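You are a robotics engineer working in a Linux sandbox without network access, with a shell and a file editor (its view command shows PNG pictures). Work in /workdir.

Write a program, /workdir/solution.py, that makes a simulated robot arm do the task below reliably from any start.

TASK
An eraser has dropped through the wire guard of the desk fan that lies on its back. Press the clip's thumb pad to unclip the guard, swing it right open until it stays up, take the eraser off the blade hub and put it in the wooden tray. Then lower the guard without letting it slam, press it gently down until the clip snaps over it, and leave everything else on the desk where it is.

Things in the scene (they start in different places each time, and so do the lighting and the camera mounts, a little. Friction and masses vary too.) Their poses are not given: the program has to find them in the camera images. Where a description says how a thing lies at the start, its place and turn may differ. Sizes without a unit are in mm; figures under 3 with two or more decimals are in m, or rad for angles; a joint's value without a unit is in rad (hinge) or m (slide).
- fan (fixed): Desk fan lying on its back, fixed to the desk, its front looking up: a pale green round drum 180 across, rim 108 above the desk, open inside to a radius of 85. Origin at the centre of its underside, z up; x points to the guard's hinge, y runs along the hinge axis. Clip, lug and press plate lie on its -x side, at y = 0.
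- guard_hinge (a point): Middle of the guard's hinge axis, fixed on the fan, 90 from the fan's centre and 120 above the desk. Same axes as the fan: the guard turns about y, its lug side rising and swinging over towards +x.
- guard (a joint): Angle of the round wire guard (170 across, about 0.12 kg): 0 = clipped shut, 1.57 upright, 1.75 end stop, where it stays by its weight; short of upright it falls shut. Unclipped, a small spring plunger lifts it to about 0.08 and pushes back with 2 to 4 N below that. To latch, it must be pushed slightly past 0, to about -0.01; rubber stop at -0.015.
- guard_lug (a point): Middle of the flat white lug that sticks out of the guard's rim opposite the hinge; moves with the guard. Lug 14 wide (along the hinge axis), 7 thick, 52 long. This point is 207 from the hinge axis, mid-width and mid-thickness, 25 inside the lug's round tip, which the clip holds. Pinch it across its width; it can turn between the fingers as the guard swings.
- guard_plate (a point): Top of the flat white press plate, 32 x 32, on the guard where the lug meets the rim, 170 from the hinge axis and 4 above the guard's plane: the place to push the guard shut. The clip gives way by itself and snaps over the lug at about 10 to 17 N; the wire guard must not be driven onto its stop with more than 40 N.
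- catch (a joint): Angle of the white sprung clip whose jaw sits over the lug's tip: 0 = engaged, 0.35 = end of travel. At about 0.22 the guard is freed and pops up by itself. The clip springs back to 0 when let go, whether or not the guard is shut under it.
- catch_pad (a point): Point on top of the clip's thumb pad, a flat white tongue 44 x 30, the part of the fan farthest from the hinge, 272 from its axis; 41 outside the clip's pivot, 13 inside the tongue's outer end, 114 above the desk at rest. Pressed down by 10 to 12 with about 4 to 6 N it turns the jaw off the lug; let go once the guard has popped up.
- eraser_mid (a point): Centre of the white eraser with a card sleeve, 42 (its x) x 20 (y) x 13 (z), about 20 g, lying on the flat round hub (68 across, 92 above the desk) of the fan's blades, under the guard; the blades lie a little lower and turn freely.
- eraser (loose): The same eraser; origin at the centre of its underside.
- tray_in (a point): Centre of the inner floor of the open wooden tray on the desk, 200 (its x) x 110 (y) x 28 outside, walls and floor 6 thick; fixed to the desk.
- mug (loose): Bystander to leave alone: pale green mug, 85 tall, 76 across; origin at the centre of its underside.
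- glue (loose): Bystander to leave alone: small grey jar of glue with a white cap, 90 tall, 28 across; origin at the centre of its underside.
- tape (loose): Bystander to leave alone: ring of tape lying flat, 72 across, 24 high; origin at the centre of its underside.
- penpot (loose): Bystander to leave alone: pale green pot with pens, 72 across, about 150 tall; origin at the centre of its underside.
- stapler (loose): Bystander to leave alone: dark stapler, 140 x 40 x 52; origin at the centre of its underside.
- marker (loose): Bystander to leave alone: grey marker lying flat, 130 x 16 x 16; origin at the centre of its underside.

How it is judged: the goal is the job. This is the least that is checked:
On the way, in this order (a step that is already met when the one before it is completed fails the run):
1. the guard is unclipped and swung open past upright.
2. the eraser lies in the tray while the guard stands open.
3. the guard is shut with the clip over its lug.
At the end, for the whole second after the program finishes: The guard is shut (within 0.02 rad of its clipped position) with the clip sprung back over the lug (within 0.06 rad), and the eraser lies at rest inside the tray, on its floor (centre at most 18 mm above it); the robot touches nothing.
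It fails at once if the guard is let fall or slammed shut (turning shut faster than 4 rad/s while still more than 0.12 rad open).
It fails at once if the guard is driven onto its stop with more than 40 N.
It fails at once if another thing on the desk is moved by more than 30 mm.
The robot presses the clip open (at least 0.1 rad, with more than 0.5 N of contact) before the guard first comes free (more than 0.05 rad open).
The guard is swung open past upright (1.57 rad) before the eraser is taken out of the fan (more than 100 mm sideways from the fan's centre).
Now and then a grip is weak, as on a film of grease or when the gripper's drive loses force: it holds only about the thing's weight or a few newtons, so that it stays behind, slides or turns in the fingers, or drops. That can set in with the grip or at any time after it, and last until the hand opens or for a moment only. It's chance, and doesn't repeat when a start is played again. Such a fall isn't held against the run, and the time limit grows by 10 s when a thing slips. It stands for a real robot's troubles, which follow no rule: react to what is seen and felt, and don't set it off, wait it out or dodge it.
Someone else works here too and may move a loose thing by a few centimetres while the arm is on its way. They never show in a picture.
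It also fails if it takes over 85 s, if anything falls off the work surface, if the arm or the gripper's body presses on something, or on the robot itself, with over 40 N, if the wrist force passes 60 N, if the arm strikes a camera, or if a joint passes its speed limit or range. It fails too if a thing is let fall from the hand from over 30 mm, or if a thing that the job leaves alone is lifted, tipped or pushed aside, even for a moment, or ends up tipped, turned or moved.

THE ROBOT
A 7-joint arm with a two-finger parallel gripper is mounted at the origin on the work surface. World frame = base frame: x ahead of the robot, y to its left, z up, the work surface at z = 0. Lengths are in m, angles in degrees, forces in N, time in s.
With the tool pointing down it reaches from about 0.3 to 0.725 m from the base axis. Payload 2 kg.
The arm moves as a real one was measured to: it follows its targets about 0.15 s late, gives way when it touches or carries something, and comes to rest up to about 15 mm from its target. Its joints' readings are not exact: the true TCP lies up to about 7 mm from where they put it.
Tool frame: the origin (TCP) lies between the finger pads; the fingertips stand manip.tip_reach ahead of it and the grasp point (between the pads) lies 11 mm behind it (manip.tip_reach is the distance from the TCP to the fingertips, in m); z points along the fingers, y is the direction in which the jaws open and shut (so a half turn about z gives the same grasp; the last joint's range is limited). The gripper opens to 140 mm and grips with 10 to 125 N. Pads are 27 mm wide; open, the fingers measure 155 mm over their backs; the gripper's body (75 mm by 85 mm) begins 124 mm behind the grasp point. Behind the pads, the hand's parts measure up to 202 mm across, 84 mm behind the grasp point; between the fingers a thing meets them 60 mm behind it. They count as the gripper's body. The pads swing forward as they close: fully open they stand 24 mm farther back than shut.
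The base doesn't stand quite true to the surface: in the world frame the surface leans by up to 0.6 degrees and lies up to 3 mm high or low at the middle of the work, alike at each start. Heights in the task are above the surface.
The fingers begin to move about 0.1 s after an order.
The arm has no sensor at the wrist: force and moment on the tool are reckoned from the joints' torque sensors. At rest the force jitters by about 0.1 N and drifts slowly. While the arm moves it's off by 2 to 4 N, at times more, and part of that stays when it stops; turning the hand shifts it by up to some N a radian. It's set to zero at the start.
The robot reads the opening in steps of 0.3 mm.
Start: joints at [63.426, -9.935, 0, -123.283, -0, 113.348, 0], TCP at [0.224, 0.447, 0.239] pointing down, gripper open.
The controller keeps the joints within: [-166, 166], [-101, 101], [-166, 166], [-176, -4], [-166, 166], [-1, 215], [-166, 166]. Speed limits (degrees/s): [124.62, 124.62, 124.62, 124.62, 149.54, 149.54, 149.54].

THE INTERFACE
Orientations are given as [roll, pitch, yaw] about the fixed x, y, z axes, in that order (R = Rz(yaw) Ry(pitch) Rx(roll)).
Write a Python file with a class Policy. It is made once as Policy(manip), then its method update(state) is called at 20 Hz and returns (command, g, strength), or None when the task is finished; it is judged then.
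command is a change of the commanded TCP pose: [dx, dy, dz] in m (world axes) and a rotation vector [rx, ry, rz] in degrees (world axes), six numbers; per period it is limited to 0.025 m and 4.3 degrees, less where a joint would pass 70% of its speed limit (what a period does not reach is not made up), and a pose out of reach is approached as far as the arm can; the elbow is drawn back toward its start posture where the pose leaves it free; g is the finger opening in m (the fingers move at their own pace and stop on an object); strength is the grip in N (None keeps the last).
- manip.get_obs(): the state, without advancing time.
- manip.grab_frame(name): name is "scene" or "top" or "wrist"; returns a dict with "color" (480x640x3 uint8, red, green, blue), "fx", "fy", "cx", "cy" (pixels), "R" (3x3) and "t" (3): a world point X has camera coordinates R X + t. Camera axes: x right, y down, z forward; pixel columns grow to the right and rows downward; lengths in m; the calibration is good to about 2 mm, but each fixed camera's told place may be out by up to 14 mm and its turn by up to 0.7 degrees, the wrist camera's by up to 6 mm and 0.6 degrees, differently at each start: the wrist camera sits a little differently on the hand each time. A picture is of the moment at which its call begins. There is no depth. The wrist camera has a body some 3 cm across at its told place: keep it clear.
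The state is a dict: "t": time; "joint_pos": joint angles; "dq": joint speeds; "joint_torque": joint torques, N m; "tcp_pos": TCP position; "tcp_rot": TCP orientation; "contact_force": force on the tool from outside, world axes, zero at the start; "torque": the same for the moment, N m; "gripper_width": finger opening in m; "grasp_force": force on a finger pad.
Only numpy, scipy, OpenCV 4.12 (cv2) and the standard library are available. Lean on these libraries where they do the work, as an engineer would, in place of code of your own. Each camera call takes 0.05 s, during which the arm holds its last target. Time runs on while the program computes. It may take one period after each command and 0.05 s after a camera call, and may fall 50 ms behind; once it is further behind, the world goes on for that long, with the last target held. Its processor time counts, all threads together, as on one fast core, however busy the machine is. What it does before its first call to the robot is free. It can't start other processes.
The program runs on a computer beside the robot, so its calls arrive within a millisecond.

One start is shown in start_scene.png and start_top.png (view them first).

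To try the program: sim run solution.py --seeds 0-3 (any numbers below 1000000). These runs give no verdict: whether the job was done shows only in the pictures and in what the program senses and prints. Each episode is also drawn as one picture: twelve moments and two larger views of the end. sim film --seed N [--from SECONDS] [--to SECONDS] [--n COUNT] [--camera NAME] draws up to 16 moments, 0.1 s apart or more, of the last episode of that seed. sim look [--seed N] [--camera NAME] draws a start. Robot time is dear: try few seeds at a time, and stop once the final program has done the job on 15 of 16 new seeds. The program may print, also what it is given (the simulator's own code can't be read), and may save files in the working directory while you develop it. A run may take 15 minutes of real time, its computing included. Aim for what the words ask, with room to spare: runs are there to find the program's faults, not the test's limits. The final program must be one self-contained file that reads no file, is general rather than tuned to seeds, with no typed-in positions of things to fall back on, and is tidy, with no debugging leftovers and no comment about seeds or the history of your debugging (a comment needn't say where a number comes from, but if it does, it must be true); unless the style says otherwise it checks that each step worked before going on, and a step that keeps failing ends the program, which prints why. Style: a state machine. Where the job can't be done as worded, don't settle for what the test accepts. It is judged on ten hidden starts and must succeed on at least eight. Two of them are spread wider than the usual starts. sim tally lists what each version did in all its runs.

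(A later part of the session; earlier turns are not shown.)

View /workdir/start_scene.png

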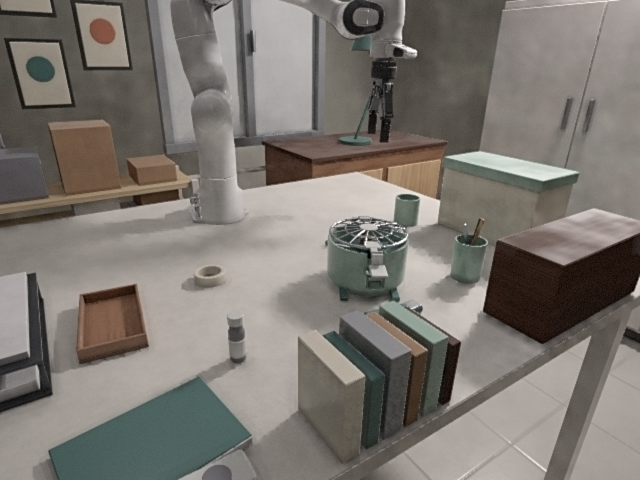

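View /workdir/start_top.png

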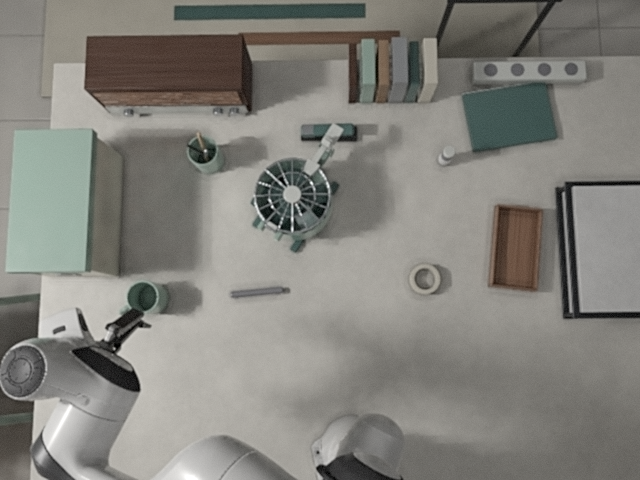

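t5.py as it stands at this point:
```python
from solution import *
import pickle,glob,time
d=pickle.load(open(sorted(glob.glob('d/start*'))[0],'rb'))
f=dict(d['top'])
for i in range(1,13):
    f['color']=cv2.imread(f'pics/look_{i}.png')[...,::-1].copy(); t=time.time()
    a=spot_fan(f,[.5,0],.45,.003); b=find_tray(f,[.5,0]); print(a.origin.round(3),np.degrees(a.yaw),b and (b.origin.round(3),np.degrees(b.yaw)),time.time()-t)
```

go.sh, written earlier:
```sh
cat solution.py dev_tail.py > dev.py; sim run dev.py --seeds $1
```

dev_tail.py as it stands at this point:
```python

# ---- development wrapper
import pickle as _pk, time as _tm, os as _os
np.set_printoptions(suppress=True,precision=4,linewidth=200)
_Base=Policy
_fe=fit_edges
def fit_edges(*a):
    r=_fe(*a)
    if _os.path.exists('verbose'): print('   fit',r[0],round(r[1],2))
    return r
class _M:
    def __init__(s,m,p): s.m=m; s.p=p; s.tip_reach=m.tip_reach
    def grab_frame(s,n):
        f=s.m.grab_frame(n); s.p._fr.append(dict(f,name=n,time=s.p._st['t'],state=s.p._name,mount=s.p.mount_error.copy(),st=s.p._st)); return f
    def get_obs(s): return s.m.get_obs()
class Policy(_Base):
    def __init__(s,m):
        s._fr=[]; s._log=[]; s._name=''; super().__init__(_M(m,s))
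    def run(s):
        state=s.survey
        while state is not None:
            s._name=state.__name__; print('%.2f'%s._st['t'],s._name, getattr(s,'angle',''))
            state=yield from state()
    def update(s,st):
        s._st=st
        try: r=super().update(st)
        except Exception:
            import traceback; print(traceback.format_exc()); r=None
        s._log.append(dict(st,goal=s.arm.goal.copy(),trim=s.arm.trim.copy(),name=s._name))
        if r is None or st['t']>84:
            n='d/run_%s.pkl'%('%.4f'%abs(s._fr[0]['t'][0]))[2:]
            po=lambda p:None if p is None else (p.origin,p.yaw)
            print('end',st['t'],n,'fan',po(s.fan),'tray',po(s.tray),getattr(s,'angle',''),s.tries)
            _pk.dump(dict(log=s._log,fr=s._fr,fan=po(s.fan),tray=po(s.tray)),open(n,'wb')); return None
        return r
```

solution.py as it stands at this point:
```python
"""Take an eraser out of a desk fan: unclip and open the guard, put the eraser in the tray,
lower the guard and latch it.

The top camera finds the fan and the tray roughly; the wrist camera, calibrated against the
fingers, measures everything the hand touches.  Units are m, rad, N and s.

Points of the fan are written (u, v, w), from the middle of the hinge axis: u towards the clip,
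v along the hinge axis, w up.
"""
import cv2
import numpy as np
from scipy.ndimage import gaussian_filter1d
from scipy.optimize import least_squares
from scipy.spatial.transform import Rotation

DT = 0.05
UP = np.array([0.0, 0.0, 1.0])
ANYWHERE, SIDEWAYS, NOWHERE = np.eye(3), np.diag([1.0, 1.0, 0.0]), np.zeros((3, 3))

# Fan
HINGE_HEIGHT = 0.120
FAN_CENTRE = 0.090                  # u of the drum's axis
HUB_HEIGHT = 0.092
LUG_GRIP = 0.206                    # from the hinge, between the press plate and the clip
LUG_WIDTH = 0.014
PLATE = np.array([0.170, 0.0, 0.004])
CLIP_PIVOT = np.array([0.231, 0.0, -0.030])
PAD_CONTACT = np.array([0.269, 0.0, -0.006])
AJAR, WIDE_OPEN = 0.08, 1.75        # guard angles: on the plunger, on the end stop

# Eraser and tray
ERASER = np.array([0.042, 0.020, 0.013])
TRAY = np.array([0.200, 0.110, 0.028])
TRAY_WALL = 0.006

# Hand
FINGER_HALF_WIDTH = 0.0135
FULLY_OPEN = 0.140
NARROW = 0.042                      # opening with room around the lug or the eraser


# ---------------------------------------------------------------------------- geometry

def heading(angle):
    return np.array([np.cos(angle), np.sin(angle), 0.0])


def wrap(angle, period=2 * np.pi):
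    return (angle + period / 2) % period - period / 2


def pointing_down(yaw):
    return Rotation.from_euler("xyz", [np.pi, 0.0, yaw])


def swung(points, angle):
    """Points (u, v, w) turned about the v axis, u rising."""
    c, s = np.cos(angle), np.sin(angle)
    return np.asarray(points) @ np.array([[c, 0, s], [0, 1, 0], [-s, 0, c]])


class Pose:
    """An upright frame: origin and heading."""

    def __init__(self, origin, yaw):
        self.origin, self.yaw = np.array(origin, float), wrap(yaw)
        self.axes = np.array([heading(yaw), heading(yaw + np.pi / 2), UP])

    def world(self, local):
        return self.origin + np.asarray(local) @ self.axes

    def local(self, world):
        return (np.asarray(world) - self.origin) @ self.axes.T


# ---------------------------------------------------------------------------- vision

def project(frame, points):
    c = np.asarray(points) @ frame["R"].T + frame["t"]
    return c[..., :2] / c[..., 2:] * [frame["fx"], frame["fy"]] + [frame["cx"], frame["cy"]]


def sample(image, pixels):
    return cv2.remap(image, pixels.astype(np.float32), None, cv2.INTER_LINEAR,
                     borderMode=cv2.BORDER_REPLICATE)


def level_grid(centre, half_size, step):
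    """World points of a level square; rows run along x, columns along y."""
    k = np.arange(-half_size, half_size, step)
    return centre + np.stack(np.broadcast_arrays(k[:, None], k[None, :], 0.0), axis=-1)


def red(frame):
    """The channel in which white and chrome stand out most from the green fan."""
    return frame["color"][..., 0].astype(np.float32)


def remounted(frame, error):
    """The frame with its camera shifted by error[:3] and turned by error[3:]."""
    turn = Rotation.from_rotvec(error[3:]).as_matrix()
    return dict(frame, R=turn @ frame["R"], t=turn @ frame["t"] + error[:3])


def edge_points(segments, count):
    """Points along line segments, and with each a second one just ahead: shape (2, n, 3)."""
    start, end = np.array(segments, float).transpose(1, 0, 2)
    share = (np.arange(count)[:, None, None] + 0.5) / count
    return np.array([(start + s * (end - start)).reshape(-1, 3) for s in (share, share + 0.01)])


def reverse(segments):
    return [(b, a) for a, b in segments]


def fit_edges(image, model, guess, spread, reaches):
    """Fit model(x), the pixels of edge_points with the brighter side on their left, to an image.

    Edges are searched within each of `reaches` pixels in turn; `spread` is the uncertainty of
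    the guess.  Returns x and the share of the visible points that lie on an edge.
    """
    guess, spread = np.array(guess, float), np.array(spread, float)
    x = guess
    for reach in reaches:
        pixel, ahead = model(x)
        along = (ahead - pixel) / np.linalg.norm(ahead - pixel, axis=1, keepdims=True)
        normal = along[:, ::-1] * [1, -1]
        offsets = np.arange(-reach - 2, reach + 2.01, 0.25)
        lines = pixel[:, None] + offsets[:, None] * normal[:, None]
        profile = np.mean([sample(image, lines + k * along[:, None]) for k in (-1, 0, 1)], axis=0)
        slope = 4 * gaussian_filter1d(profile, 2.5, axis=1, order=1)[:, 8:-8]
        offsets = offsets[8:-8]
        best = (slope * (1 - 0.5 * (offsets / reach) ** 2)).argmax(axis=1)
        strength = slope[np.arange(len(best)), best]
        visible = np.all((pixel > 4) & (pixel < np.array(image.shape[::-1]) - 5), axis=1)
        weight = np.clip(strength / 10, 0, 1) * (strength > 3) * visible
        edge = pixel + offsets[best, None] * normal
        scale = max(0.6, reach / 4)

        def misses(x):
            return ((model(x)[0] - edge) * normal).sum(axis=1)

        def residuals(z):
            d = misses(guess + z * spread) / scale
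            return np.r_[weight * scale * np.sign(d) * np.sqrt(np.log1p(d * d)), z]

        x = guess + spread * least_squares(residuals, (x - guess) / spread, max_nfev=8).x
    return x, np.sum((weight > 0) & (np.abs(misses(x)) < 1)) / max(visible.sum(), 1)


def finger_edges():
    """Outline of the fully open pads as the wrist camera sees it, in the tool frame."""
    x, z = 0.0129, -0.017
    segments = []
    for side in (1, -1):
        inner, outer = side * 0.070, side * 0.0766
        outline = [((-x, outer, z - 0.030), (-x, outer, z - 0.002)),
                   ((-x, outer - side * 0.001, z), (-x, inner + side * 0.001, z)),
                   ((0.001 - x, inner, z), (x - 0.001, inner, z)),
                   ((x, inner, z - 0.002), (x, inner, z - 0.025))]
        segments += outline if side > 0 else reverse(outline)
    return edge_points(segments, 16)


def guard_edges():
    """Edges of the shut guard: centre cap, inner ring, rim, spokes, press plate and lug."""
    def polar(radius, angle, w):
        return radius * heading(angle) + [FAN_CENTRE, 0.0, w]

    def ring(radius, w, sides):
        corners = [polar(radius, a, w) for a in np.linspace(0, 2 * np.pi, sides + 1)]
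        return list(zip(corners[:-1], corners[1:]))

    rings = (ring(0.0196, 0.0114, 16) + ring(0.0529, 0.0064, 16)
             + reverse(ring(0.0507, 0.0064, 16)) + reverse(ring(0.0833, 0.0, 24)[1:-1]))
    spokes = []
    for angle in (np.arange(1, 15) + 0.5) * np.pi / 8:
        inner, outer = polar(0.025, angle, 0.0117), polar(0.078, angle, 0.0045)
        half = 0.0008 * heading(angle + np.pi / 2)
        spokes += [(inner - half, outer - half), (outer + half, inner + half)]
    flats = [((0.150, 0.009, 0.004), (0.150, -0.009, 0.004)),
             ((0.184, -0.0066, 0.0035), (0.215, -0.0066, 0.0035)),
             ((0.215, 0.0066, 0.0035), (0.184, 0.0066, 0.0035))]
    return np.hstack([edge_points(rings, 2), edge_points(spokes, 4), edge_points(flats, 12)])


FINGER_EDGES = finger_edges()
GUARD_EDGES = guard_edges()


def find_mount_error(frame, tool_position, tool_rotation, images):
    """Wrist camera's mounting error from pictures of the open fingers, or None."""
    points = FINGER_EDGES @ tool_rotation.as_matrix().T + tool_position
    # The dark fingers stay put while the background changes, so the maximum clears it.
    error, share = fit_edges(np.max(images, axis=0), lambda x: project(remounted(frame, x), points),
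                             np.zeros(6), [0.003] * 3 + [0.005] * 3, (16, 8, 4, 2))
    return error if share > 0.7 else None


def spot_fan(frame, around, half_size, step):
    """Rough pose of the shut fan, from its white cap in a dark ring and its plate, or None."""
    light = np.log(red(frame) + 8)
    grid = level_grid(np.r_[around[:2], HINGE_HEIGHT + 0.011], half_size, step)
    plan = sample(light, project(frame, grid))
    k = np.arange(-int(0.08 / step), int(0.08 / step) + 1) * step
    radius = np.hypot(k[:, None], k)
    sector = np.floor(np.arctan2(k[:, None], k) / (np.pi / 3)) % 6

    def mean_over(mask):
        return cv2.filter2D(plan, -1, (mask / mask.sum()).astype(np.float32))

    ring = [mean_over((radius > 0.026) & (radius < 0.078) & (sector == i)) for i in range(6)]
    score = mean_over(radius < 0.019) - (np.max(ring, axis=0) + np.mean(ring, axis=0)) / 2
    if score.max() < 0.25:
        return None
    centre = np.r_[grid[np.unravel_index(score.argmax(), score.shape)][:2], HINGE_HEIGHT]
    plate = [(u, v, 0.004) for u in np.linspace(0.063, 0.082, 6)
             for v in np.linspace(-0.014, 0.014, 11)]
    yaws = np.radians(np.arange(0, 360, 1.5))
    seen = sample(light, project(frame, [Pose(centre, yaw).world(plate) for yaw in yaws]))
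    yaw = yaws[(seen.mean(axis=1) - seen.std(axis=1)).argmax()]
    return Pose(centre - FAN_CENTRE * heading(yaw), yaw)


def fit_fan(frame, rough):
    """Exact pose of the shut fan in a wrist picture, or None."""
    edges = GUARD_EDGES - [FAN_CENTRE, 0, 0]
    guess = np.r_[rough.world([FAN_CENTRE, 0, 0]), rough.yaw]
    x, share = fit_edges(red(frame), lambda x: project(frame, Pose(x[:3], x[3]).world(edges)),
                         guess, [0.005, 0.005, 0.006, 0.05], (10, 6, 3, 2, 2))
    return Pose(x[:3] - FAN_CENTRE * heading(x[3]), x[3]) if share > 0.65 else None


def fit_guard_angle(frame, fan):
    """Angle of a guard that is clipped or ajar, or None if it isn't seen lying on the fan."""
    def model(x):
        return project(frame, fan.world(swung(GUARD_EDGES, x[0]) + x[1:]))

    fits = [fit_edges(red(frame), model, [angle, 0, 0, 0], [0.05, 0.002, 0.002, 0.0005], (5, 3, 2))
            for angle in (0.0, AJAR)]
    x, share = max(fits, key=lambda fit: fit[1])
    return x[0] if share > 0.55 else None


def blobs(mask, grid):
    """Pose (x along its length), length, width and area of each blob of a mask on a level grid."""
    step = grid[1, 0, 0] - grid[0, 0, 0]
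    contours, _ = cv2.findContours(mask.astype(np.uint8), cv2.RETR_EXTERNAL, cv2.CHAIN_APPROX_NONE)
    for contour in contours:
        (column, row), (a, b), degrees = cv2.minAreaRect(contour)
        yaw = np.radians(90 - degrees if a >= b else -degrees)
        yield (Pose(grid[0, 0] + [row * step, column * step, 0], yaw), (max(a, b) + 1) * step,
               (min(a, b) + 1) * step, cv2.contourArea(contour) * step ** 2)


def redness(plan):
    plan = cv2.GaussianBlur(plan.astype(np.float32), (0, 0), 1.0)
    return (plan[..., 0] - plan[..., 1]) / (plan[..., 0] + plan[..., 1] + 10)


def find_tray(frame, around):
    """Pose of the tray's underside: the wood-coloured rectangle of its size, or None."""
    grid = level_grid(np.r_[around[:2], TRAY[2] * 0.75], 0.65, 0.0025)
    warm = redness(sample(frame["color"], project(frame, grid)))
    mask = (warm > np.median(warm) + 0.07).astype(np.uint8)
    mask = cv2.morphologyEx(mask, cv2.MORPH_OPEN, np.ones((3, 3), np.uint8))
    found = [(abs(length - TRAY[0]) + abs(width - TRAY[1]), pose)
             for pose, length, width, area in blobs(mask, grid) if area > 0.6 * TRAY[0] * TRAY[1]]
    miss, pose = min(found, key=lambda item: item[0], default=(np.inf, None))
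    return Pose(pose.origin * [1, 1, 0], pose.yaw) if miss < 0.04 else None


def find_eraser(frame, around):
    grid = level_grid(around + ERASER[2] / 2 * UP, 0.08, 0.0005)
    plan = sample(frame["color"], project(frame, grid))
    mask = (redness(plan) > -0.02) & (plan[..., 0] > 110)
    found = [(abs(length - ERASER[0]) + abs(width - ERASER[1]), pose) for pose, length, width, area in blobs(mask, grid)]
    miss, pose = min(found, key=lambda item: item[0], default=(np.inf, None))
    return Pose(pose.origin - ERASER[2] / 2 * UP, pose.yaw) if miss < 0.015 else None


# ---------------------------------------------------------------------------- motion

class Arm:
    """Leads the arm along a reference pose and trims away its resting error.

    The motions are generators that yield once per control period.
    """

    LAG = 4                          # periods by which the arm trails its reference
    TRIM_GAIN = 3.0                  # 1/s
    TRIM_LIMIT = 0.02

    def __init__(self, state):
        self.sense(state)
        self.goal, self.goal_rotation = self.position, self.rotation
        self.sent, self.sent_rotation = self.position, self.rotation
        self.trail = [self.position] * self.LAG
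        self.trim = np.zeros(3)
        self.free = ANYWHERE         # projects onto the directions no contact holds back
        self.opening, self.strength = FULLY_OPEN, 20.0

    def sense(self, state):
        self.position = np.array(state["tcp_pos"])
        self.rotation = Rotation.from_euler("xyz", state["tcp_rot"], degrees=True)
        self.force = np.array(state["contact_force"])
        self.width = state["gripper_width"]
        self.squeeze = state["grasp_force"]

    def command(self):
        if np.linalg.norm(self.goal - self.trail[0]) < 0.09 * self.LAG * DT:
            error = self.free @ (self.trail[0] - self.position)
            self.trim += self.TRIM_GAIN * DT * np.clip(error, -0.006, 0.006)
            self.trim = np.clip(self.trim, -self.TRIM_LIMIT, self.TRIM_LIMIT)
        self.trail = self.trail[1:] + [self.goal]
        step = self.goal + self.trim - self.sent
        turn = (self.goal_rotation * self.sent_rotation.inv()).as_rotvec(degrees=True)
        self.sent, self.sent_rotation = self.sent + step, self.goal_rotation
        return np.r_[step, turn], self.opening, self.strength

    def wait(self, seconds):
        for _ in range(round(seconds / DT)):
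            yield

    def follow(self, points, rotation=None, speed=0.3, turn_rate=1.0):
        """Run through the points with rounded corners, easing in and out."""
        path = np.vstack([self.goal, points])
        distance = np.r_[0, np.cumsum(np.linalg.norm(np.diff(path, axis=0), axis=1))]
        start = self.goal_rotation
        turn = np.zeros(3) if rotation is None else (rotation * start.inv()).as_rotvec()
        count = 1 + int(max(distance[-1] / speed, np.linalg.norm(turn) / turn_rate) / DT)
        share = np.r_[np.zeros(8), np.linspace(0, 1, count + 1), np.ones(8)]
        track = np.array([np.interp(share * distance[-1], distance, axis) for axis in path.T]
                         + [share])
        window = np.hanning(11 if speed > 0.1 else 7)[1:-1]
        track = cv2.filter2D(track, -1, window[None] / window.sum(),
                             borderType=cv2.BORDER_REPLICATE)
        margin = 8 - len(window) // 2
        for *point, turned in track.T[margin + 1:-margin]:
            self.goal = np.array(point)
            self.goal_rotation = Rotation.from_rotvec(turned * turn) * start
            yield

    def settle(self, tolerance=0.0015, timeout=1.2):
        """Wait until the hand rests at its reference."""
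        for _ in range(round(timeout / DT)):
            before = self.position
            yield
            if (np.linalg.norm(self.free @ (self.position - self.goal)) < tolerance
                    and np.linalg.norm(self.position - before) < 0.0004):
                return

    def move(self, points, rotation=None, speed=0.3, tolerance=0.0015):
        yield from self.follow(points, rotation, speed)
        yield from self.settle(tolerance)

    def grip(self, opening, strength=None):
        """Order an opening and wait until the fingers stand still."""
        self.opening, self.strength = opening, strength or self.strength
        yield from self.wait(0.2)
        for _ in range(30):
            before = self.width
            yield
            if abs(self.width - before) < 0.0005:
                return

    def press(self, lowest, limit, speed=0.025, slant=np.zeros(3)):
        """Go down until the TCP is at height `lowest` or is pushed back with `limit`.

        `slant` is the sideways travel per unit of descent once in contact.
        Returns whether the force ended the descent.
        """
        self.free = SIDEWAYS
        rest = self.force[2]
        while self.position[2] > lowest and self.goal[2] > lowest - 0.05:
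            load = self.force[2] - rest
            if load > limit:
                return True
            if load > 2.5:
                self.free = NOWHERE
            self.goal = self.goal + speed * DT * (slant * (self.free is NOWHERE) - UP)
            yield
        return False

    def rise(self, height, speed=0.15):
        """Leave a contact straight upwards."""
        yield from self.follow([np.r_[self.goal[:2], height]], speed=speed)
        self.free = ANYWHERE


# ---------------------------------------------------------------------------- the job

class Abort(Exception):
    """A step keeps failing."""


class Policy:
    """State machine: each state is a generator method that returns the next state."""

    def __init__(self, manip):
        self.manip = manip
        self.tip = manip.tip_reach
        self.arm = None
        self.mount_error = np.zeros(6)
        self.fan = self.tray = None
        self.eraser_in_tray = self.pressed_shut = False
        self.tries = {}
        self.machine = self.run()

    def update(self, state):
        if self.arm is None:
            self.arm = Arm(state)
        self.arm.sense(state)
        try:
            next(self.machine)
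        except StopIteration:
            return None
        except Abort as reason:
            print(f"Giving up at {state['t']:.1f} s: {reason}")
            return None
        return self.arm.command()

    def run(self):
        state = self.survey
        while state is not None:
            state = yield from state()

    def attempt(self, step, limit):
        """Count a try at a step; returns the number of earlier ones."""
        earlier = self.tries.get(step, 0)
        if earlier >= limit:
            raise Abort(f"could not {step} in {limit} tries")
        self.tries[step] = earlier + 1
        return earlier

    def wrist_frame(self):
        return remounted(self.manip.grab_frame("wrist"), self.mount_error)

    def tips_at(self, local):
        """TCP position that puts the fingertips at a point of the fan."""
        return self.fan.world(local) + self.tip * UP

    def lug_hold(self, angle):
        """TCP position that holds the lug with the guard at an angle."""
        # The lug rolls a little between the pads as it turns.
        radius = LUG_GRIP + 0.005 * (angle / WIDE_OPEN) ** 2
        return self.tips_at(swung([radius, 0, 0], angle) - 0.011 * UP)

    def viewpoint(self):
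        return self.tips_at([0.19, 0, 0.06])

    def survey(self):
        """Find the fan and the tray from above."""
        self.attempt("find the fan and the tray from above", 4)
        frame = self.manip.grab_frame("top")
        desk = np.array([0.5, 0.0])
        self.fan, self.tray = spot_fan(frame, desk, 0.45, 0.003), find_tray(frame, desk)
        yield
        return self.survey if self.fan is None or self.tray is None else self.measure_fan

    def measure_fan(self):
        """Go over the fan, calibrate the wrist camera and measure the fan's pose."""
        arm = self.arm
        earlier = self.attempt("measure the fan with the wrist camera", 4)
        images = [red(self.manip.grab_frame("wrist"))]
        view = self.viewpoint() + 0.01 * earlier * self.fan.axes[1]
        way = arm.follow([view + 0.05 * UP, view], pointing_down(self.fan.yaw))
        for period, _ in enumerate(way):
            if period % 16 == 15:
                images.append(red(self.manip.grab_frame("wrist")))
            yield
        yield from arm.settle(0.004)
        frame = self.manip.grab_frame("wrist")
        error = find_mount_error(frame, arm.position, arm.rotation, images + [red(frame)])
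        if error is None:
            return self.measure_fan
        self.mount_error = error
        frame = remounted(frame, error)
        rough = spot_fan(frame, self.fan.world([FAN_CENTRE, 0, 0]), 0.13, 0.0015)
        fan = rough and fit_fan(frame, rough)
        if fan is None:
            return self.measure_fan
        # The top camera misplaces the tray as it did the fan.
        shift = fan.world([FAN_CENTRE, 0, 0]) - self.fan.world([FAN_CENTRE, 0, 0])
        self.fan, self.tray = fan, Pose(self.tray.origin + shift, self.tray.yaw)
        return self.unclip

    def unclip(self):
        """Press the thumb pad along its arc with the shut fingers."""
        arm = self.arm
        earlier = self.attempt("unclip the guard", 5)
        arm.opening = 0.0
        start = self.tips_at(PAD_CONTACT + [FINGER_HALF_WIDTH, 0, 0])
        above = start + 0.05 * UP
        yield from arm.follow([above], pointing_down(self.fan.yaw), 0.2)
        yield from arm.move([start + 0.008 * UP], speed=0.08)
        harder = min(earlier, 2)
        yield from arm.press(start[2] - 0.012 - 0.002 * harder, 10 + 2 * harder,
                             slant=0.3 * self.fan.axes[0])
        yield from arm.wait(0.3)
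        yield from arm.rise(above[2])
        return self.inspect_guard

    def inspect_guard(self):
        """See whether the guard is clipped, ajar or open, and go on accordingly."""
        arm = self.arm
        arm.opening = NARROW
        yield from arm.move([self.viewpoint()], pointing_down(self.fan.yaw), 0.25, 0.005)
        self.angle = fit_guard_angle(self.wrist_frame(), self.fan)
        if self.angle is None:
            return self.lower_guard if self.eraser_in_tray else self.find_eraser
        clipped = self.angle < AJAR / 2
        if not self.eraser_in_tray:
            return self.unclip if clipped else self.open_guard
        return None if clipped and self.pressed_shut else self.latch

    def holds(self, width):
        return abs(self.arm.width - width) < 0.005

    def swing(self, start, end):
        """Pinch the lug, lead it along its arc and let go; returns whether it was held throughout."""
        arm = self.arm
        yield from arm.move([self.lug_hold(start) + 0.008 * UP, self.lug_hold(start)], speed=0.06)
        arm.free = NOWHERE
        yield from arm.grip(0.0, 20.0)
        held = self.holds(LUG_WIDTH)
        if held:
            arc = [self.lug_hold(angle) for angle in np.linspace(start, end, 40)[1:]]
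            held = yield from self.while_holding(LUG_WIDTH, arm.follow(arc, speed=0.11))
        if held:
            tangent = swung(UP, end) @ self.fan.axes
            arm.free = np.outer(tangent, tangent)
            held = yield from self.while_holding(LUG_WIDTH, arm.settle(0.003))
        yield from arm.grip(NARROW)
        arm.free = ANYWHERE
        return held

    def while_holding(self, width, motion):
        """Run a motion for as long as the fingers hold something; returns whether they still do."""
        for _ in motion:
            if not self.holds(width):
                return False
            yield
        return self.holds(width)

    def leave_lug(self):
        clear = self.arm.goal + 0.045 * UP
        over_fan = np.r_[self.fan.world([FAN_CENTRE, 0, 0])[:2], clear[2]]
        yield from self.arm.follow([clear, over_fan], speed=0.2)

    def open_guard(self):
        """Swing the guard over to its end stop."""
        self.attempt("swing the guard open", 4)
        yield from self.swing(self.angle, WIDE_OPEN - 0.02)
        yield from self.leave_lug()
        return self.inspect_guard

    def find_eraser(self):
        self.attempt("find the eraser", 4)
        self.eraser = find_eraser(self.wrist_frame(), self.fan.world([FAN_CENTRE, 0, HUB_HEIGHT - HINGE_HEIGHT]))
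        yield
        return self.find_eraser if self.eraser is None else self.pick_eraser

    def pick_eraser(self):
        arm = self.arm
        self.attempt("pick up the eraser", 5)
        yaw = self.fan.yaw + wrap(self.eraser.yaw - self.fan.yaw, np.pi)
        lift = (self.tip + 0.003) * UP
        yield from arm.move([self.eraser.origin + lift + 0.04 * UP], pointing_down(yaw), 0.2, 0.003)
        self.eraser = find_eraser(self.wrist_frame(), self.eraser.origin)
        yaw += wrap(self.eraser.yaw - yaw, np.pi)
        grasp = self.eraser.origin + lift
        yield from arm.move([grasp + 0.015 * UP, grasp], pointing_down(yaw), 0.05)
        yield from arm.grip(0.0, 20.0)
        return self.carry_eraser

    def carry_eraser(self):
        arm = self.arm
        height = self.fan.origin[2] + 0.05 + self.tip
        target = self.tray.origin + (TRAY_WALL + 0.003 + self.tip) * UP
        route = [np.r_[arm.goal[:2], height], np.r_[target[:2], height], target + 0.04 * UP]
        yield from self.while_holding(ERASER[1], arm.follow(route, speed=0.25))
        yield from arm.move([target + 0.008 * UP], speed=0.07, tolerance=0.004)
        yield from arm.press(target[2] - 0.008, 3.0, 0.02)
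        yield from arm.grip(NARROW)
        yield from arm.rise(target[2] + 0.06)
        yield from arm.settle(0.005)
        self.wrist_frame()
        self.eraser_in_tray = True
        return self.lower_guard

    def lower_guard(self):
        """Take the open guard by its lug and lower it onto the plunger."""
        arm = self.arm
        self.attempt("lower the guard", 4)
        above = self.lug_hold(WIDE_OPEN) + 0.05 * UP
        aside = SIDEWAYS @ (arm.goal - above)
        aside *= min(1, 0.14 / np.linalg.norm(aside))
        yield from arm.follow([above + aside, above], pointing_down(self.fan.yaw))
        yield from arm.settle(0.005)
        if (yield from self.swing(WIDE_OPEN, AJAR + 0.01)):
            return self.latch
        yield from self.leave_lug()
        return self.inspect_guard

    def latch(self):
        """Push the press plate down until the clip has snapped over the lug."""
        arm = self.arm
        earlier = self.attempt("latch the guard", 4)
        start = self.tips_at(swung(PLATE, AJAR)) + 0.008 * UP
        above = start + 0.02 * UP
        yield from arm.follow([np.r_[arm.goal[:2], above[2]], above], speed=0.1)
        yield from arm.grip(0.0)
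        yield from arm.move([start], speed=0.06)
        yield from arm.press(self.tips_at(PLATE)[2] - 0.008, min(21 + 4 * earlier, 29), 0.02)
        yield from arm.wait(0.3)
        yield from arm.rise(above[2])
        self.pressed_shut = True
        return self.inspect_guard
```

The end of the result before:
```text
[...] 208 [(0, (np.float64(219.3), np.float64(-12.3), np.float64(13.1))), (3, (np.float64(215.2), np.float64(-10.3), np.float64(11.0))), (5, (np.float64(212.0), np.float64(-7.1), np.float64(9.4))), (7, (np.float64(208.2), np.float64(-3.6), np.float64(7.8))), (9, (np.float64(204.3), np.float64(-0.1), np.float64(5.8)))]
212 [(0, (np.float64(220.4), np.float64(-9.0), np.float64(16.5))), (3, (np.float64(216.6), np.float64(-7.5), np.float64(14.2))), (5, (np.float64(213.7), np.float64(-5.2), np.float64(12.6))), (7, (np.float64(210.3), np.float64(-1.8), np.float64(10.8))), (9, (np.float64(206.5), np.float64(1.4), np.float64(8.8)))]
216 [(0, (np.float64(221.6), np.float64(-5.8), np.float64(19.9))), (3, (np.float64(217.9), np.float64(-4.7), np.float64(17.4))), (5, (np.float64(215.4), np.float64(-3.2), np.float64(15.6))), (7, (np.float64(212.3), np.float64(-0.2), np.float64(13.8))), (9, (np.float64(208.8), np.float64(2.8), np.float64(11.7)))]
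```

```bash
cd /workdir; python3 - <<'E'
import pickle,numpy as np
d=pickle.load(open('d/run_0686.pkl','rb'))
lim=np.array([124.62]*4+[149.54]*3)
for x in d['log']:
    s=abs(x['dq'])/lim
    if s.max()>.5: print(round(x['t'],2),x['name'],s.argmax()+1,s.max().round(2))
print(max(x['joint_pos'][3] for x in d['log']))

s=open('solution.py').read()
# ---- constants
s=s.replace("from scipy.spatial.transform","from scipy.spatial.distance import cdist\nfrom scipy.spatial.transform")
s=s.replace("LUG_GRIP = 0.206                    # from the hinge, between the press plate and the clip\n","")
s=s.replace("CLIP_PIVOT = np.array([0.231, 0.0, -0.030])\n","")
s=s.replace("FAN_CENTRE = 0.090                  # u of the drum's axis\nHUB_HEIGHT = 0.092\n","FAN_CENTRE = 0.090                  # u of the drum's axis\nDRUM_RADIUS, RIM_HEIGHT = 0.090, 0.108\nHUB_RADIUS, HUB_HEIGHT = 0.034, 0.092\n")
s=s.replace("TRAY = np.array","SLEEVE_LENGTH = 0.028\nTRAY = np.array")
s=s.replace("NARROW = 0.042                      # opening with room around the lug or the eraser\n","""NARROW = 0.042                      # opening with room around the lug
TRAVEL_HEIGHT = 0.175               # of the fingertips: above the clip and the things on the desk
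EASY_REACH = 0.74                   # beyond this the hand leans, to keep the elbow bent
""")
s=s.replace("""def sample(image, pixels):
    return cv2.remap(image, pixels.astype(np.float32), None, cv2.INTER_LINEAR,
                     borderMode=cv2.BORDER_REPLICATE)""","""def sample(image, pixels, border=cv2.BORDER_REPLICATE):
    return cv2.remap(image, pixels.astype(np.float32), None, cv2.INTER_LINEAR, borderMode=border)""")
a=s.index('def redness(plan)'); b=s.index('# ---------------------------------------------------------------------------- motion')
s=s[:a]+'''def plan_view(frame, grid):
    """The picture laid on a level grid, black where it ends, with the desk's tint taken out."""
    desk = np.percentile(frame["color"][::8, ::8].reshape(-1, 3), 75, axis=0)
    plan = sample(frame["color"], project(frame, grid), cv2.BORDER_CONSTANT)
    return cv2.GaussianBlur(plan * (desk.mean() / desk).astype(np.float32), (0, 0), 0.8)


def warmth(plan):
    """About 0 for grey and white, 0.15 to 0.2 for card and wood, negative for green."""
    return (plan[..., 0] - plan[..., 1]) / (plan[..., 0] + plan[..., 1] + 10)


def best_rectangle(mask, grid, sizes, tolerance):
    """Pose of the well-filled blob nearest to one of the sizes (length, width), or None."""
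    mask = cv2.morphologyEx(mask.astype(np.uint8), cv2.MORPH_OPEN, np.ones((3, 3), np.uint8))
    found = [(np.abs(np.subtract(sizes, (length, width))).sum(axis=1).min(), pose)
             for pose, length, width, area in blobs(mask, grid) if area > 0.6 * length * width]
    miss, pose = min(found, key=lambda item: item[0], default=(np.inf, None))
    return pose if miss < tolerance else None


def find_tray(frame, around):
    """Pose of the tray's underside: the wood-coloured rectangle of its size, or None."""
    grid = level_grid(np.r_[around[:2], TRAY[2] * 0.75], 0.65, 0.0025)
    pose = best_rectangle(warmth(plan_view(frame, grid)) > 0.07, grid, [TRAY[:2]], 0.04)
    return pose and Pose(SIDEWAYS @ pose.origin, pose.yaw)


def find_eraser(frame, around, half_size):
    """Pose of the eraser's underside, lying at the height of `around`, by its sleeve, or None."""
    grid = level_grid(around + ERASER[2] / 2 * UP, half_size, 0.0007)
    sleeve = best_rectangle(warmth(plan_view(frame, grid)) > 0.06, grid,
                            [(SLEEVE_LENGTH, ERASER[1]), (SLEEVE_LENGTH, ERASER[2])], 0.011)
    if sleeve is None:
        return None
    # The bare end lies on the brighter side; on a pale ground the sleeve's middle has to do.
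    ends = [[(side * x, y, 0.005) for x in (0.019, 0.022, 0.025) for y in (-0.004, 0, 0.004)]
            for side in (1, -1)]
    ahead, behind = np.median(sample(red(frame), project(frame, sleeve.world(ends))), axis=1) + 8
    shift = np.clip(2 * np.log(ahead / behind), -1, 1) * (ERASER[0] - SLEEVE_LENGTH) / 2
    return Pose(sleeve.world([shift, 0, -ERASER[2] / 2]), sleeve.yaw)


def sees_eraser_in_tray(frame, tray):
    """Whether the eraser's white end shows on the wood inside the tray."""
    grid = level_grid(tray.origin + (TRAY_WALL + ERASER[2] / 2) * UP, 0.11, 0.0007)
    plan = plan_view(frame, grid)
    inside = np.all(np.abs(tray.local(grid)[..., :2]) < TRAY[:2] / 2 - TRAY_WALL, axis=-1)
    wood = inside & (warmth(plan) > 0.1)
    if wood.sum() < 0.1 * inside.sum():
        return False
    white = inside & (warmth(plan) < 0.06) & (plan[..., 2] > 1.4 * np.median(plan[wood, 2]))
    bare = ERASER[0] - SLEEVE_LENGTH
    return best_rectangle(white, grid, [(ERASER[1], bare), (bare, ERASER[2])], 0.012) is not None


# ---------------------------------------------------------------------------- grasp choice

def obstacles(fan, tray):
    """Points on the drum, the clip, the open guard and the tray's walls."""
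    circle = np.array([heading(a) for a in np.linspace(0, 2 * np.pi, 60)])
    drum = [DRUM_RADIUS * circle + [FAN_CENTRE, 0, z - HINGE_HEIGHT]
            for z in np.linspace(0.01, RIM_HEIGHT, 10)]
    guard = [r * circle + [FAN_CENTRE, 0, 0] for r in np.linspace(0.015, 0.087, 6)]
    lug = [(u, 0, 0) for u in np.linspace(0.18, 0.232, 6)]
    clip = [(u, v, w) for u in np.linspace(0.18, 0.285, 11) for v in (-0.015, 0.015)
            for w in (-0.04, -0.01, 0.02)]
    corners = np.array([(1, 1, 2), (-1, 1, 2), (-1, -1, 2), (1, -1, 2)]) * TRAY / 2
    walls = edge_points(list(zip(corners, np.roll(corners, 1, axis=0))), 20)[0]
    parts = np.vstack(drum + [clip, swung(np.vstack(guard + [lug]), WIDE_OPEN)])
    return np.vstack([fan.world(parts), tray.world(walls)])


def hand_outline(opening):
    """Points on the backs of the fingers and on the camera, from the midpoint of the tips."""
    heights = np.linspace(0, 0.16, 17)
    backs = np.interp(heights, [0, 0.04, 0.07, 0.13],
                      [opening / 2 + 0.008, opening / 2 + 0.01, opening / 2 + 0.028, 0.075])
    fingers = [(x, side * y, z) for y, z in zip(backs, heights) for side in (1, -1)
               for x in (-FINGER_HALF_WIDTH, FINGER_HALF_WIDTH)]
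    return np.array(fingers + [(-0.085, 0, 0.21), (-0.085, 0, 0.24)])


def choose_grasp(eraser, present_yaw, obstacle_points):
    """Hand yaw and opening: across the eraser and with little turning, if there is room."""
    bearing = np.arctan2(eraser.origin[1], eraser.origin[0])
    options = []
    for quarter in range(4):
        yaw = bearing + wrap(eraser.yaw + quarter * np.pi / 2 - bearing)
        lengthwise = quarter % 2
        opening = ERASER[0] + 0.03 if lengthwise else ERASER[1] + 0.022
        hand = Pose(eraser.origin, yaw).world(hand_outline(opening))
        room = min(cdist(hand, obstacle_points).min(), 0.02)
        if abs(yaw - bearing) < np.radians(145):
            options.append((abs(yaw - present_yaw) + 4 * lengthwise - 500 * room, yaw, opening))
    return min(options)[1:]


'''+s[b:]
a=s.index('    def press(self, lowest'); b=s.index('# ---------------------------------------------------------------------------- the job')
s=s[:a]+'''    def descend(self, travel, speed, slant=np.zeros(3)):
        """Go down by up to `travel`, yielding how hard the hand is pushed back.

        `slant` is the sideways travel per unit of descent once in contact.
        """
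        self.free = SIDEWAYS
        rest = self.force[2]
        for _ in range(round(travel / speed / DT)):
            load = self.force[2] - rest
            if load > 2.5:
                self.free = NOWHERE
            self.goal = self.goal + speed * DT * (slant * (self.free is NOWHERE) - UP)
            yield load

    def press(self, lowest, limit, speed, slant=np.zeros(3)):
        """Go down until the TCP is at height `lowest` or is pushed back with `limit`."""
        for load in self.descend(self.goal[2] - lowest + 0.03, speed, slant):
            if load > limit or self.position[2] < lowest:
                return
            yield

    def relax(self, share=1.0):
        """Take out a share of the force with which the arm pushes on what it touches."""
        self.goal = self.goal + share * (self.position - self.goal)
        self.trim = (1 - share) * self.trim
        self.trail = [self.goal] * self.LAG

    def let_go(self, opening):
        """Open the fingers with the arm relaxed, so that it doesn't spring away."""
        self.free = NOWHERE
        for share in (1 / 3, 1 / 2, 1):
            self.relax(share)
            yield
        yield from self.grip(opening)
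        self.free = ANYWHERE

    def rise(self, height, speed=0.15):
        """Leave a contact straight upwards."""
        yield from self.follow([np.r_[self.goal[:2], height]], speed=speed)
        self.free = ANYWHERE

    def holding(self, motion):
        """Run a motion while the fingers hold something; returns whether they still do."""
        for _ in motion:
            if self.width < 0.008:
                return False
            yield
        return self.width >= 0.008


'''+s[b:]
a=s.index('    def lug_hold(self'); b=s.index('    def survey(self)')
s=s[:a]+'''    def lug_hold(self, angle):
        """TCP position that holds the lug with the guard at an angle."""
        # The lug rolls between the pads as it turns, so the grip point wanders with the angle.
        grip = np.array([0.205, 0.0, 0.0]) + np.array([0.003, 0.0, 0.007]) * angle / WIDE_OPEN
        return self.tips_at(swung(grip, angle) - 0.011 * UP)

    def viewpoint(self):
        return self.tips_at([0.19, 0, 0.06])

    def desk_height(self):
        return self.fan.origin[2] - HINGE_HEIGHT

    def route_to(self, place):
        """Way up to travel height and on to above a place, around the open guard."""
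        start, end = self.fan.local([self.arm.goal, place])
        corners = [self.arm.goal, place]
        if min(start[0], end[0]) < 0.07 and min(abs(start[1]), abs(end[1])) < 0.17:
            side = np.sign(max(start[1], end[1], key=abs))
            corners.insert(1, self.fan.world([FAN_CENTRE, side * 0.18, 0]))
        return [np.r_[c[:2], self.desk_height() + TRAVEL_HEIGHT + self.tip] for c in corners]

    def locate_eraser(self, frame, near):
        """The eraser's pose in the fan or on the desk near a place, or None."""
        hub = self.fan.world([FAN_CENTRE, 0, HUB_HEIGHT - HINGE_HEIGHT])
        eraser = find_eraser(frame, hub, DRUM_RADIUS)
        if eraser and np.linalg.norm(eraser.origin - hub) < HUB_RADIUS:
            return eraser
        if eraser and np.linalg.norm(eraser.origin - hub) < DRUM_RADIUS:
            return find_eraser(frame, hub - 0.01 * UP, DRUM_RADIUS)      # on the blades
        return find_eraser(frame, np.r_[near[:2], self.desk_height()], 0.18)

    def swing(self, start, end):
        """Pinch the lug, lead it along its arc and let go; returns whether it stayed in hand."""
        arm = self.arm
        yield from arm.move([self.lug_hold(start) + 0.008 * UP, self.lug_hold(start)], speed=0.06)
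        arm.free = NOWHERE
        yield from arm.grip(0.0, 13.0)
        held = abs(arm.width - LUG_WIDTH) < 0.005
        if held:
            arc = [self.lug_hold(angle) for angle in np.linspace(start, end, 40)[1:]]
            held = yield from arm.holding(arm.follow(arc, speed=0.11))
        if held:
            tangent = swung(UP, end) @ self.fan.axes
            arm.free = np.outer(tangent, tangent)
            held = yield from arm.holding(arm.settle(0.005))
        yield from arm.let_go(NARROW)
        return held

    def leave_lug(self):
        clear = self.arm.goal + 0.05 * UP
        over_fan = np.r_[self.fan.world([FAN_CENTRE, 0, 0])[:2], clear[2]]
        yield from self.arm.follow([clear, over_fan], speed=0.2)

    # ------------------------------------------------------------------------ states

'''+s[b:]
a=s.index('    def unclip(self)')
s=s[:a]+'''    def unclip(self):
        """Press the thumb pad along its arc with the edge of the shut fingers."""
        arm = self.arm
        harder = min(self.attempt("unclip the guard", 5), 2)
        arm.opening = 0.0
        contact = self.fan.world(PAD_CONTACT)
        lean = np.clip((np.hypot(*contact[:2]) - EASY_REACH) / 0.3, 0, 0.25)
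        rotation = Rotation.from_rotvec(-lean * self.fan.axes[1]) * pointing_down(self.fan.yaw)
        start = contact - rotation.apply([-FINGER_HALF_WIDTH, 0, self.tip])
        above = start + 0.05 * UP
        yield from arm.follow([above], rotation, 0.2)
        yield from arm.move([start + 0.008 * UP], speed=0.08)
        yield from arm.press(start[2] - 0.012 - 0.002 * harder, 10 + 2 * harder, 0.025,
                             slant=0.3 * self.fan.axes[0])
        yield from arm.wait(0.3)
        yield from arm.rise(above[2])
        return self.inspect_guard

    def inspect_guard(self):
        """See whether the guard is clipped, ajar or open, and go on accordingly."""
        arm = self.arm
        arm.opening = NARROW
        yield from arm.move([self.viewpoint()], pointing_down(self.fan.yaw), 0.25, 0.005)
        frame = self.wrist_frame()
        self.angle = fit_guard_angle(frame, self.fan)
        if self.eraser_in_tray:
            if self.angle is None:
                return self.lower_guard
            return None if self.pressed_shut and abs(self.angle) < 0.015 else self.latch
        if self.angle is not None:
            return self.unclip if self.angle < AJAR / 2 else self.open_guard
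        self.last_seen = self.fan.world([FAN_CENTRE, 0, 0])
        self.eraser = self.locate_eraser(frame, self.last_seen)
        return self.pick_eraser if self.eraser else self.seek_eraser

    def open_guard(self):
        """Swing the guard over to its end stop."""
        self.attempt("swing the guard open", 4)
        yield from self.swing(self.angle, WIDE_OPEN - 0.01)
        yield from self.leave_lug()
        return self.inspect_guard

    def pick_eraser(self):
        """Hover over the eraser, look again, and grip it."""
        arm = self.arm
        self.attempt("pick up the eraser", 6)
        eraser = self.eraser
        self.last_seen = eraser.origin
        yaw, opening = choose_grasp(eraser, arm.goal_rotation.as_euler("xyz")[2],
                                    obstacles(self.fan, self.tray))
        arm.opening = opening
        lift = (self.tip + 0.003) * UP
        hover = eraser.origin + lift + 0.04 * UP
        yield from arm.move(self.route_to(hover) + [hover], pointing_down(yaw), 0.2, 0.003)
        self.eraser = self.locate_eraser(self.wrist_frame(), eraser.origin)
        if self.eraser is None:
            return self.seek_eraser
        twist = wrap(self.eraser.yaw - eraser.yaw, np.pi)
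        if np.linalg.norm(self.eraser.origin - eraser.origin) > 0.015 or abs(twist) > 0.3:
            return self.pick_eraser
        grasp = self.eraser.origin + lift
        yield from arm.move([grasp + 0.018 * UP], pointing_down(yaw + twist), 0.05, 0.002)
        yield from arm.press(grasp[2] + 0.003, 4.0, 0.03)
        arm.relax()
        arm.free = NOWHERE
        yield from arm.grip(0.0, 20.0)
        if np.abs(arm.width - ERASER).min() < 0.005:
            arm.free = ANYWHERE
            return self.place_eraser
        yield from arm.let_go(opening)
        return self.seek_eraser

    def place_eraser(self):
        """Carry the eraser to the tray and set it down by touch."""
        arm = self.arm
        rest = self.tray.origin + (TRAY_WALL + 0.003 + self.tip) * UP
        bearing = np.arctan2(rest[1], rest[0])
        yaw = bearing + np.clip(wrap(arm.goal_rotation.as_euler("xyz")[2] - bearing), -1.7, 1.7)

        def carry():
            yield from arm.follow(self.route_to(rest) + [rest + 0.04 * UP], pointing_down(yaw), 0.25)
            yield from arm.move([rest + 0.01 * UP], speed=0.07, tolerance=0.004)
            yield from arm.press(rest[2] - 0.008, 3.0, 0.02)

        yield from arm.holding(carry())
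        self.last_seen = arm.position
        yield from arm.let_go(max(arm.width + 0.02, NARROW))
        return self.seek_eraser

    def seek_eraser(self):
        """Look where the eraser has got to: the tray, the fan or the desk."""
        arm = self.arm
        hub = self.fan.world([FAN_CENTRE, 0, 0])
        for place in (self.last_seen, self.tray.origin, (hub + self.tray.origin) / 2, hub):
            view = place + 0.06 * self.fan.axes[0]
            yield from arm.rise(max(arm.goal[2], self.desk_height() + 0.07))
            yield from arm.move(self.route_to(view), pointing_down(self.fan.yaw), 0.25, 0.008)
            frame = self.wrist_frame()
            tip = arm.position + arm.rotation.apply([-FINGER_HALF_WIDTH, 0, self.tip])
            above_fingers = dict(frame, color=frame["color"][:int(project(frame, tip)[1])])
            if sees_eraser_in_tray(above_fingers, self.tray):
                self.eraser_in_tray = True
                return self.lower_guard
            self.eraser = self.locate_eraser(frame, place)
            if self.eraser:
                return self.pick_eraser
        raise Abort("the eraser is not to be seen in the fan, in the tray or between them")

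    def lower_guard(self):
        """Take the open guard by its lug and lower it onto the plunger."""
        arm = self.arm
        self.attempt("lower the guard", 4)
        arm.opening = NARROW
        above = self.lug_hold(WIDE_OPEN) + 0.05 * UP
        aside = SIDEWAYS @ (arm.goal - above)
        aside *= min(1, 0.16 / np.linalg.norm(aside))
        yield from arm.move([above + aside, above], pointing_down(self.fan.yaw), 0.22, 0.008)
        if (yield from self.swing(WIDE_OPEN, AJAR - 0.01)):
            return self.latch
        yield from self.leave_lug()
        return self.inspect_guard

    def latch(self):
        """Push the press plate down until the clip has snapped over the lug."""
        arm = self.arm
        harder = min(self.attempt("latch the guard", 4), 2)
        start = self.tips_at(swung(PLATE, AJAR)) + 0.006 * UP
        above = start + 0.02 * UP
        yield from arm.follow([np.r_[arm.goal[:2], above[2]], above], speed=0.1)
        yield from arm.grip(0.0)
        yield from arm.move([start], speed=0.06, tolerance=0.0025)
        past_clip = self.tips_at(PLATE)[2] + 0.001
        peak = 0.0
        for load in arm.descend(0.09, 0.015):
            through = arm.position[2] < past_clip
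            if load > (12 if through else 23) + 3 * harder:
                break
            peak = max(peak, load)
            if not through and peak > 5.5 and load < peak - 1:
                # The clip is giving way: ease off before the guard reaches its stop.
                arm.relax(0.8)
                peak = -np.inf
            yield
        yield from arm.wait(0.2)
        yield from arm.rise(above[2])
        self.pressed_shut = True
        return self.inspect_guard
'''
s=s.replace("        self.fan = self.tray = None\n","        self.fan = self.tray = self.eraser = None\n        self.angle = None                # of the guard, if last seen lying on the fan\n        self.last_seen = None            # where the eraser was last seen or felt\n")
open('solution.py','w').write(s)
E
python3 t5.py | cut -c1-130; python3 - <<'E'
from solution import *
import pickle,time
np.set_printoptions(suppress=True,precision=4)
for n in ('0378','0686'):
    d=pickle.load(open(f'd/run_{n}.pkl','rb')); fan=Pose(*d['fan']); tray=Pose(*d['tray'])
    for f in d['fr']:
        if f['name']!='wrist' or f['state']=='measure_fan': continue
        g=remounted(f,f['mount']); t=time.time()
        e=find_eraser(g,fan.world([.09,0,-.028]),.09); e2=find_eraser(g,np.r_[f['st']['tcp_pos'][:2],0],.18)
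        print(f['state'],e and (fan.local(e.origin),np.degrees(e.yaw-fan.yaw),choose_grasp(e,fan.yaw,obstacles(fan,tray))),e2 and e2.origin,sees_eraser_in_tray(g,tray),time.time()-t)
E
```

```text
9.15 inspect_guard 4 0.54
9.2 inspect_guard 4 0.63
9.25 inspect_guard 4 0.65
9.3 inspect_guard 4 0.56
-49.14488654320662
[0.465 0.23  0.12 ] -31.499999999999975 (array([ 0.551, -0.343,  0.   ]), np.float64(-18.004159927368153)) 0.07145094871520996
[0.458 0.11  0.12 ] -1.5000000000000084 (array([ 0.517, -0.283,  0.   ]), np.float64(0.0)) 0.056404829025268555
[0.419 0.086 0.12 ] -55.50000000000001 (array([ 0.495, -0.298,  0.   ]), np.float64(-14.03624439239503)) 0.057016849517822266
[0.444 0.052 0.12 ] 27.0 (array([ 0.416, -0.269,  0.   ]), np.float64(-1.6365768909454226)) 0.057160377502441406
[0.478 0.081 0.12 ] -42.000000000000036 (array([ 0.51 , -0.241,  0.   ]), np.float64(-2.6025619506835858)) 0.056705474853515625
[0.431 0.011 0.12 ] -1.5000000000000084 (array([ 0.547, -0.3  ,  0.   ]), np.float64(-9.4623212814331)) 0.05752134323120117
[0.398 0.155 0.12 ] -1.5000000000000084 (array([ 0.365, -0.276,  0.   ]), np.float64(10.539184570312496)) 0.05876803398132324
[0.462 0.207 0.12 ] -34.49999999999999 (array([ 0.466, -0.377,  0.   ]), np.float64(-10.175510406494134)) 0.0583348274230957
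[0.431 0.111 0.12 ] 25.499999999999993 (array([ 0.382, -0.304,  0.   ]), np.float64(-11.309932708740245)) 0.05708026885986328
[0.42  0.065 0.12 ] 22.5 (array([ 0.473, -0.238,  0.   ]), np.float64(-14.620874404907234)) 0.05960726737976074
[0.515 0.092 0.12 ] -21.000000000000018 (array([ 0.453, -0.236,  0.   ]), np.float64(-8.29714584350585)) 0.0607762336730957
[0.441 0.199 0.12 ] -40.50000000000003 (array([ 0.408, -0.233,  0.   ]), np.float64(-0.8184555172920266)) 0.059554338455200195
inspect_guard None None False 0.030004262924194336
inspect_guard (array([ 0.0857, -0.0063, -0.028 ]), np.float64(80.75115679754613), (np.float64(0.876058092437171), np.float64(0.041999999999999996))) None False 0.02713298797607422
inspect_guard None None False 0.02877020835876465
inspect_guard (array([ 0.0933,  0.0001, -0.028 ]), np.float64(-32.1294816080075), (np.float64(-0.6287963683965461), np.float64(0.041999999999999996))) None False 0.03061985969543457
find_eraser (array([ 0.0933,  0.    , -0.028 ]), np.float64(-32.97199564609343), (np.float64(-0.6435010123554185), np.float64(0.041999999999999996))) None False 0.027558565139770508
pick_eraser (array([ 0.0936, -0.0021, -0.028 ]), np.float64(-32.12947397861298), (np.float64(-0.6287962352384916), np.float64(0.041999999999999996))) None False 0.027968168258666992
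carry_eraser None None True 0.026291370391845703
inspect_guard None None False 0.0259244441986084
```

```bash
cd /workdir; python3 - <<'E'
s=open('solution.py').read()
s=s.replace("""        start = self.goal_rotation
""","""        if np.hypot(path[:, 0], path[:, 1]).max() > EASY_REACH - 0.02:
            speed = min(speed, 0.14)     # a stretched elbow has to turn fast
        start = self.goal_rotation
""")
s=s.replace("""        peak = 0.0
""","""        peak, ease_below = 0.0, past_clip + 0.01
""")
s=s.replace("if not through and peak > 5.5 and load < peak - 1:","if past_clip < arm.position[2] < ease_below and peak > 5.5 and load < peak - 1:")
s=s.replace("peak = -np.inf","peak, ease_below = 0.0, arm.position[2] - 0.002")
s=s.replace("""            through = arm.position[2] < past_clip
            if load > (12 if through else 23)""","""            if load > (12 if arm.position[2] < past_clip else 23)""")
open('solution.py','w').write(s)
s=open('dev_tail.py').read()
s=s.replace("""            s._name=state.__name__; print('%.2f'%s._st['t'],s._name, getattr(s,'angle',''))""","""            s._name=state.__name__; s._seq.append('%.1f %s'%(s._st['t'],s._name))""")
s=s.replace("s._fr=[];","s._seq=[]; s._fr=[];")
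s=s.replace("""print('end',st['t'],n,'fan',po(s.fan),'tray',po(s.tray),getattr(s,'angle',''),s.tries)""","""print(' > '.join(s._seq)); print('end %.1f'%st['t'],n,'fan',*po(s.fan),'tray',*po(s.tray),'angle',s.angle); print('shares',_sh)
            L=s._log; lo=[x for x in L if x['name']=='lower_guard' and x['gripper_width']<.016]; op=[x for x in L if x['name']=='open_guard' and x['gripper_width']<.016]; la=[x for x in L if x['name']=='latch']
            if lo and la:
                loc=lambda x:((s.fan.local(x['tcp_pos'])-[0,0,.008])*1e3).round(1)
                print('open end',loc(op[-1]),'lower start',loc(lo[0]),'end',loc(lo[-1]),'latch maxF %.1f g %.1f'%(max(x['contact_force'][2] for x in la)-la[20]['contact_force'][2],max(x['grasp_force'] for x in la)),'low',min(loc(x)[2] for x in la[20:]),'q4 %.0f q7 %.0f'%(max(x['joint_pos'][3] for x in L),max(abs(x['joint_pos'][6]) for x in L)))""")
s=s.replace("    if _os.path.exists('verbose'): print('   fit',r[0],round(r[1],2))","    _sh.append(float(round(r[1],2)))").replace("_fe=fit_edges","_fe=fit_edges; _sh=[]")
open('dev_tail.py','w').write(s)
E
rm verbose; bash go.sh 2,3,6,10
```

```text
seed 2: ran (49.75 s)
  peaks (forces smoothed over 0.04 s; joint_speed as a share of its limit): {'wrist_N': 14.51, 'joint_speed': 0.3}
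  printed:
    0.0 survey > 0.1 measure_fan > 3.6 unclip > 9.1 inspect_guard > 11.1 open_guard > 19.2 inspect_guard > 21.0 pick_eraser > 24.4 place_eraser > 28.9 seek_eraser > 31.4 lower_guard > 40.9 latch > 47.6 inspect_guard
    end 48.4 d/run_0265.pkl fan [0.4328 0.0544 0.1216] -0.9428578606381133 tray [ 0.5212 -0.3353  0.0016] -0.212938354634709 angle 0.002235327932035819
    shares [0.94, 0.94, 0.95, 0.94, 0.23, 0.26, 0.94, 0.95]
    open end [-41.7  -2.9 197.8] lower start [-43.   -2.7 192.6] end [210.5  -1.    1.8] latch maxF 15.0 g 7.2 low 1.7 q4 -90 q7 64
seed 3: ran (52.65 s)
  peaks (forces smoothed over 0.04 s; joint_speed as a share of its limit): {'wrist_N': 13.67, 'joint_speed': 0.45}
  printed:
    0.0 survey > 0.1 measure_fan > 3.6 unclip > 8.4 inspect_guard > 9.9 open_guard > 18.2 inspect_guard > 20.6 pick_eraser > 25.0 place_eraser > 31.2 seek_eraser > 33.6 lower_guard > 42.9 latch > 50.3 inspect_guard
    end 51.3 d/run_0387.pkl fan [0.4405 0.0565 0.1223] 0.4770608328813548 tray [ 0.4254 -0.273   0.0023] 0.0 angle 0.003077740960292662
    shares [0.97, 0.95, 0.92, 0.94, 0.15, 0.2, 0.93, 0.92]
    open end [-43.7  -4.1 200.2] lower start [-43.1  -4.7 193. ] end [209.5   1.9   2.4] latch maxF 14.1 g 6.7 low 0.5 q4 -72 q7 99
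seed 6: ran (51.85 s)
  peaks (forces smoothed over 0.04 s; joint_speed as a share of its limit): {'wrist_N': 14.5, 'joint_speed': 0.45}
  printed:
    0.0 survey > 0.1 measure_fan > 3.7 unclip > 8.8 inspect_guard > 10.1 open_guard > 18.4 inspect_guard > 20.4 pick_eraser > 24.2 place_eraser > 30.5 seek_eraser > 33.3 lower_guard > 42.0 latch > 49.5 inspect_guard
    end 50.5 d/run_0173.pkl fan [0.4177 0.1316 0.1217] -0.0564373702174219 tray [ 0.4002 -0.3105  0.0017] 0.21109333327625857 angle 0.0007796257018753971
    shares [0.88, 0.95, 0.96, 0.96, 0.19, 0.23, 0.95, 0.96]
    open end [-41.8  -4.  199.9] lower start [-42.   -4.2 193.1] end [209.8   0.8   1.4] latch maxF 14.3 g 7.1 low 1.1 q4 -76 q7 76
seed 10: ran (53.55 s)
  peaks (forces smoothed over 0.04 s; joint_speed as a share of its limit): {'wrist_N': 14.05, 'joint_speed': 0.41}
  printed:
    0.0 survey > 0.1 measure_fan > 4.0 unclip > 9.1 inspect_guard > 10.6 open_guard > 19.6 inspect_guard > 21.8 pick_eraser > 26.1 place_eraser > 32.0 seek_eraser > 34.8 lower_guard > 43.7 latch > 51.2 inspect_guard
    end 52.2 d/run_0211.pkl fan [0.5074 0.06   0.1218] -0.31186339266286733 tray [ 0.4579 -0.2702  0.0018] -0.09495170468254788 angle 0.0006919833150652144
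    shares [1.0, 0.96, 0.95, 0.96, 0.18, 0.18, 0.97, 0.97]
    open end [-44.5  -3.6 199.6] lower start [-41.3  -3.5 192.7] end [209.1   0.7   1.4] latch maxF 13.6 g 7.0 low 0.9 q4 -57 q7 79
seed 2 drawn, picture: /workdir/pics/film_9_2.png
seed 3 drawn, picture: /workdir/pics/film_9_3.png
seed 6 drawn, picture: /workdir/pics/film_9_6.png
seed 10 drawn, picture: /workdir/pics/film_9_10.png
4 run
```

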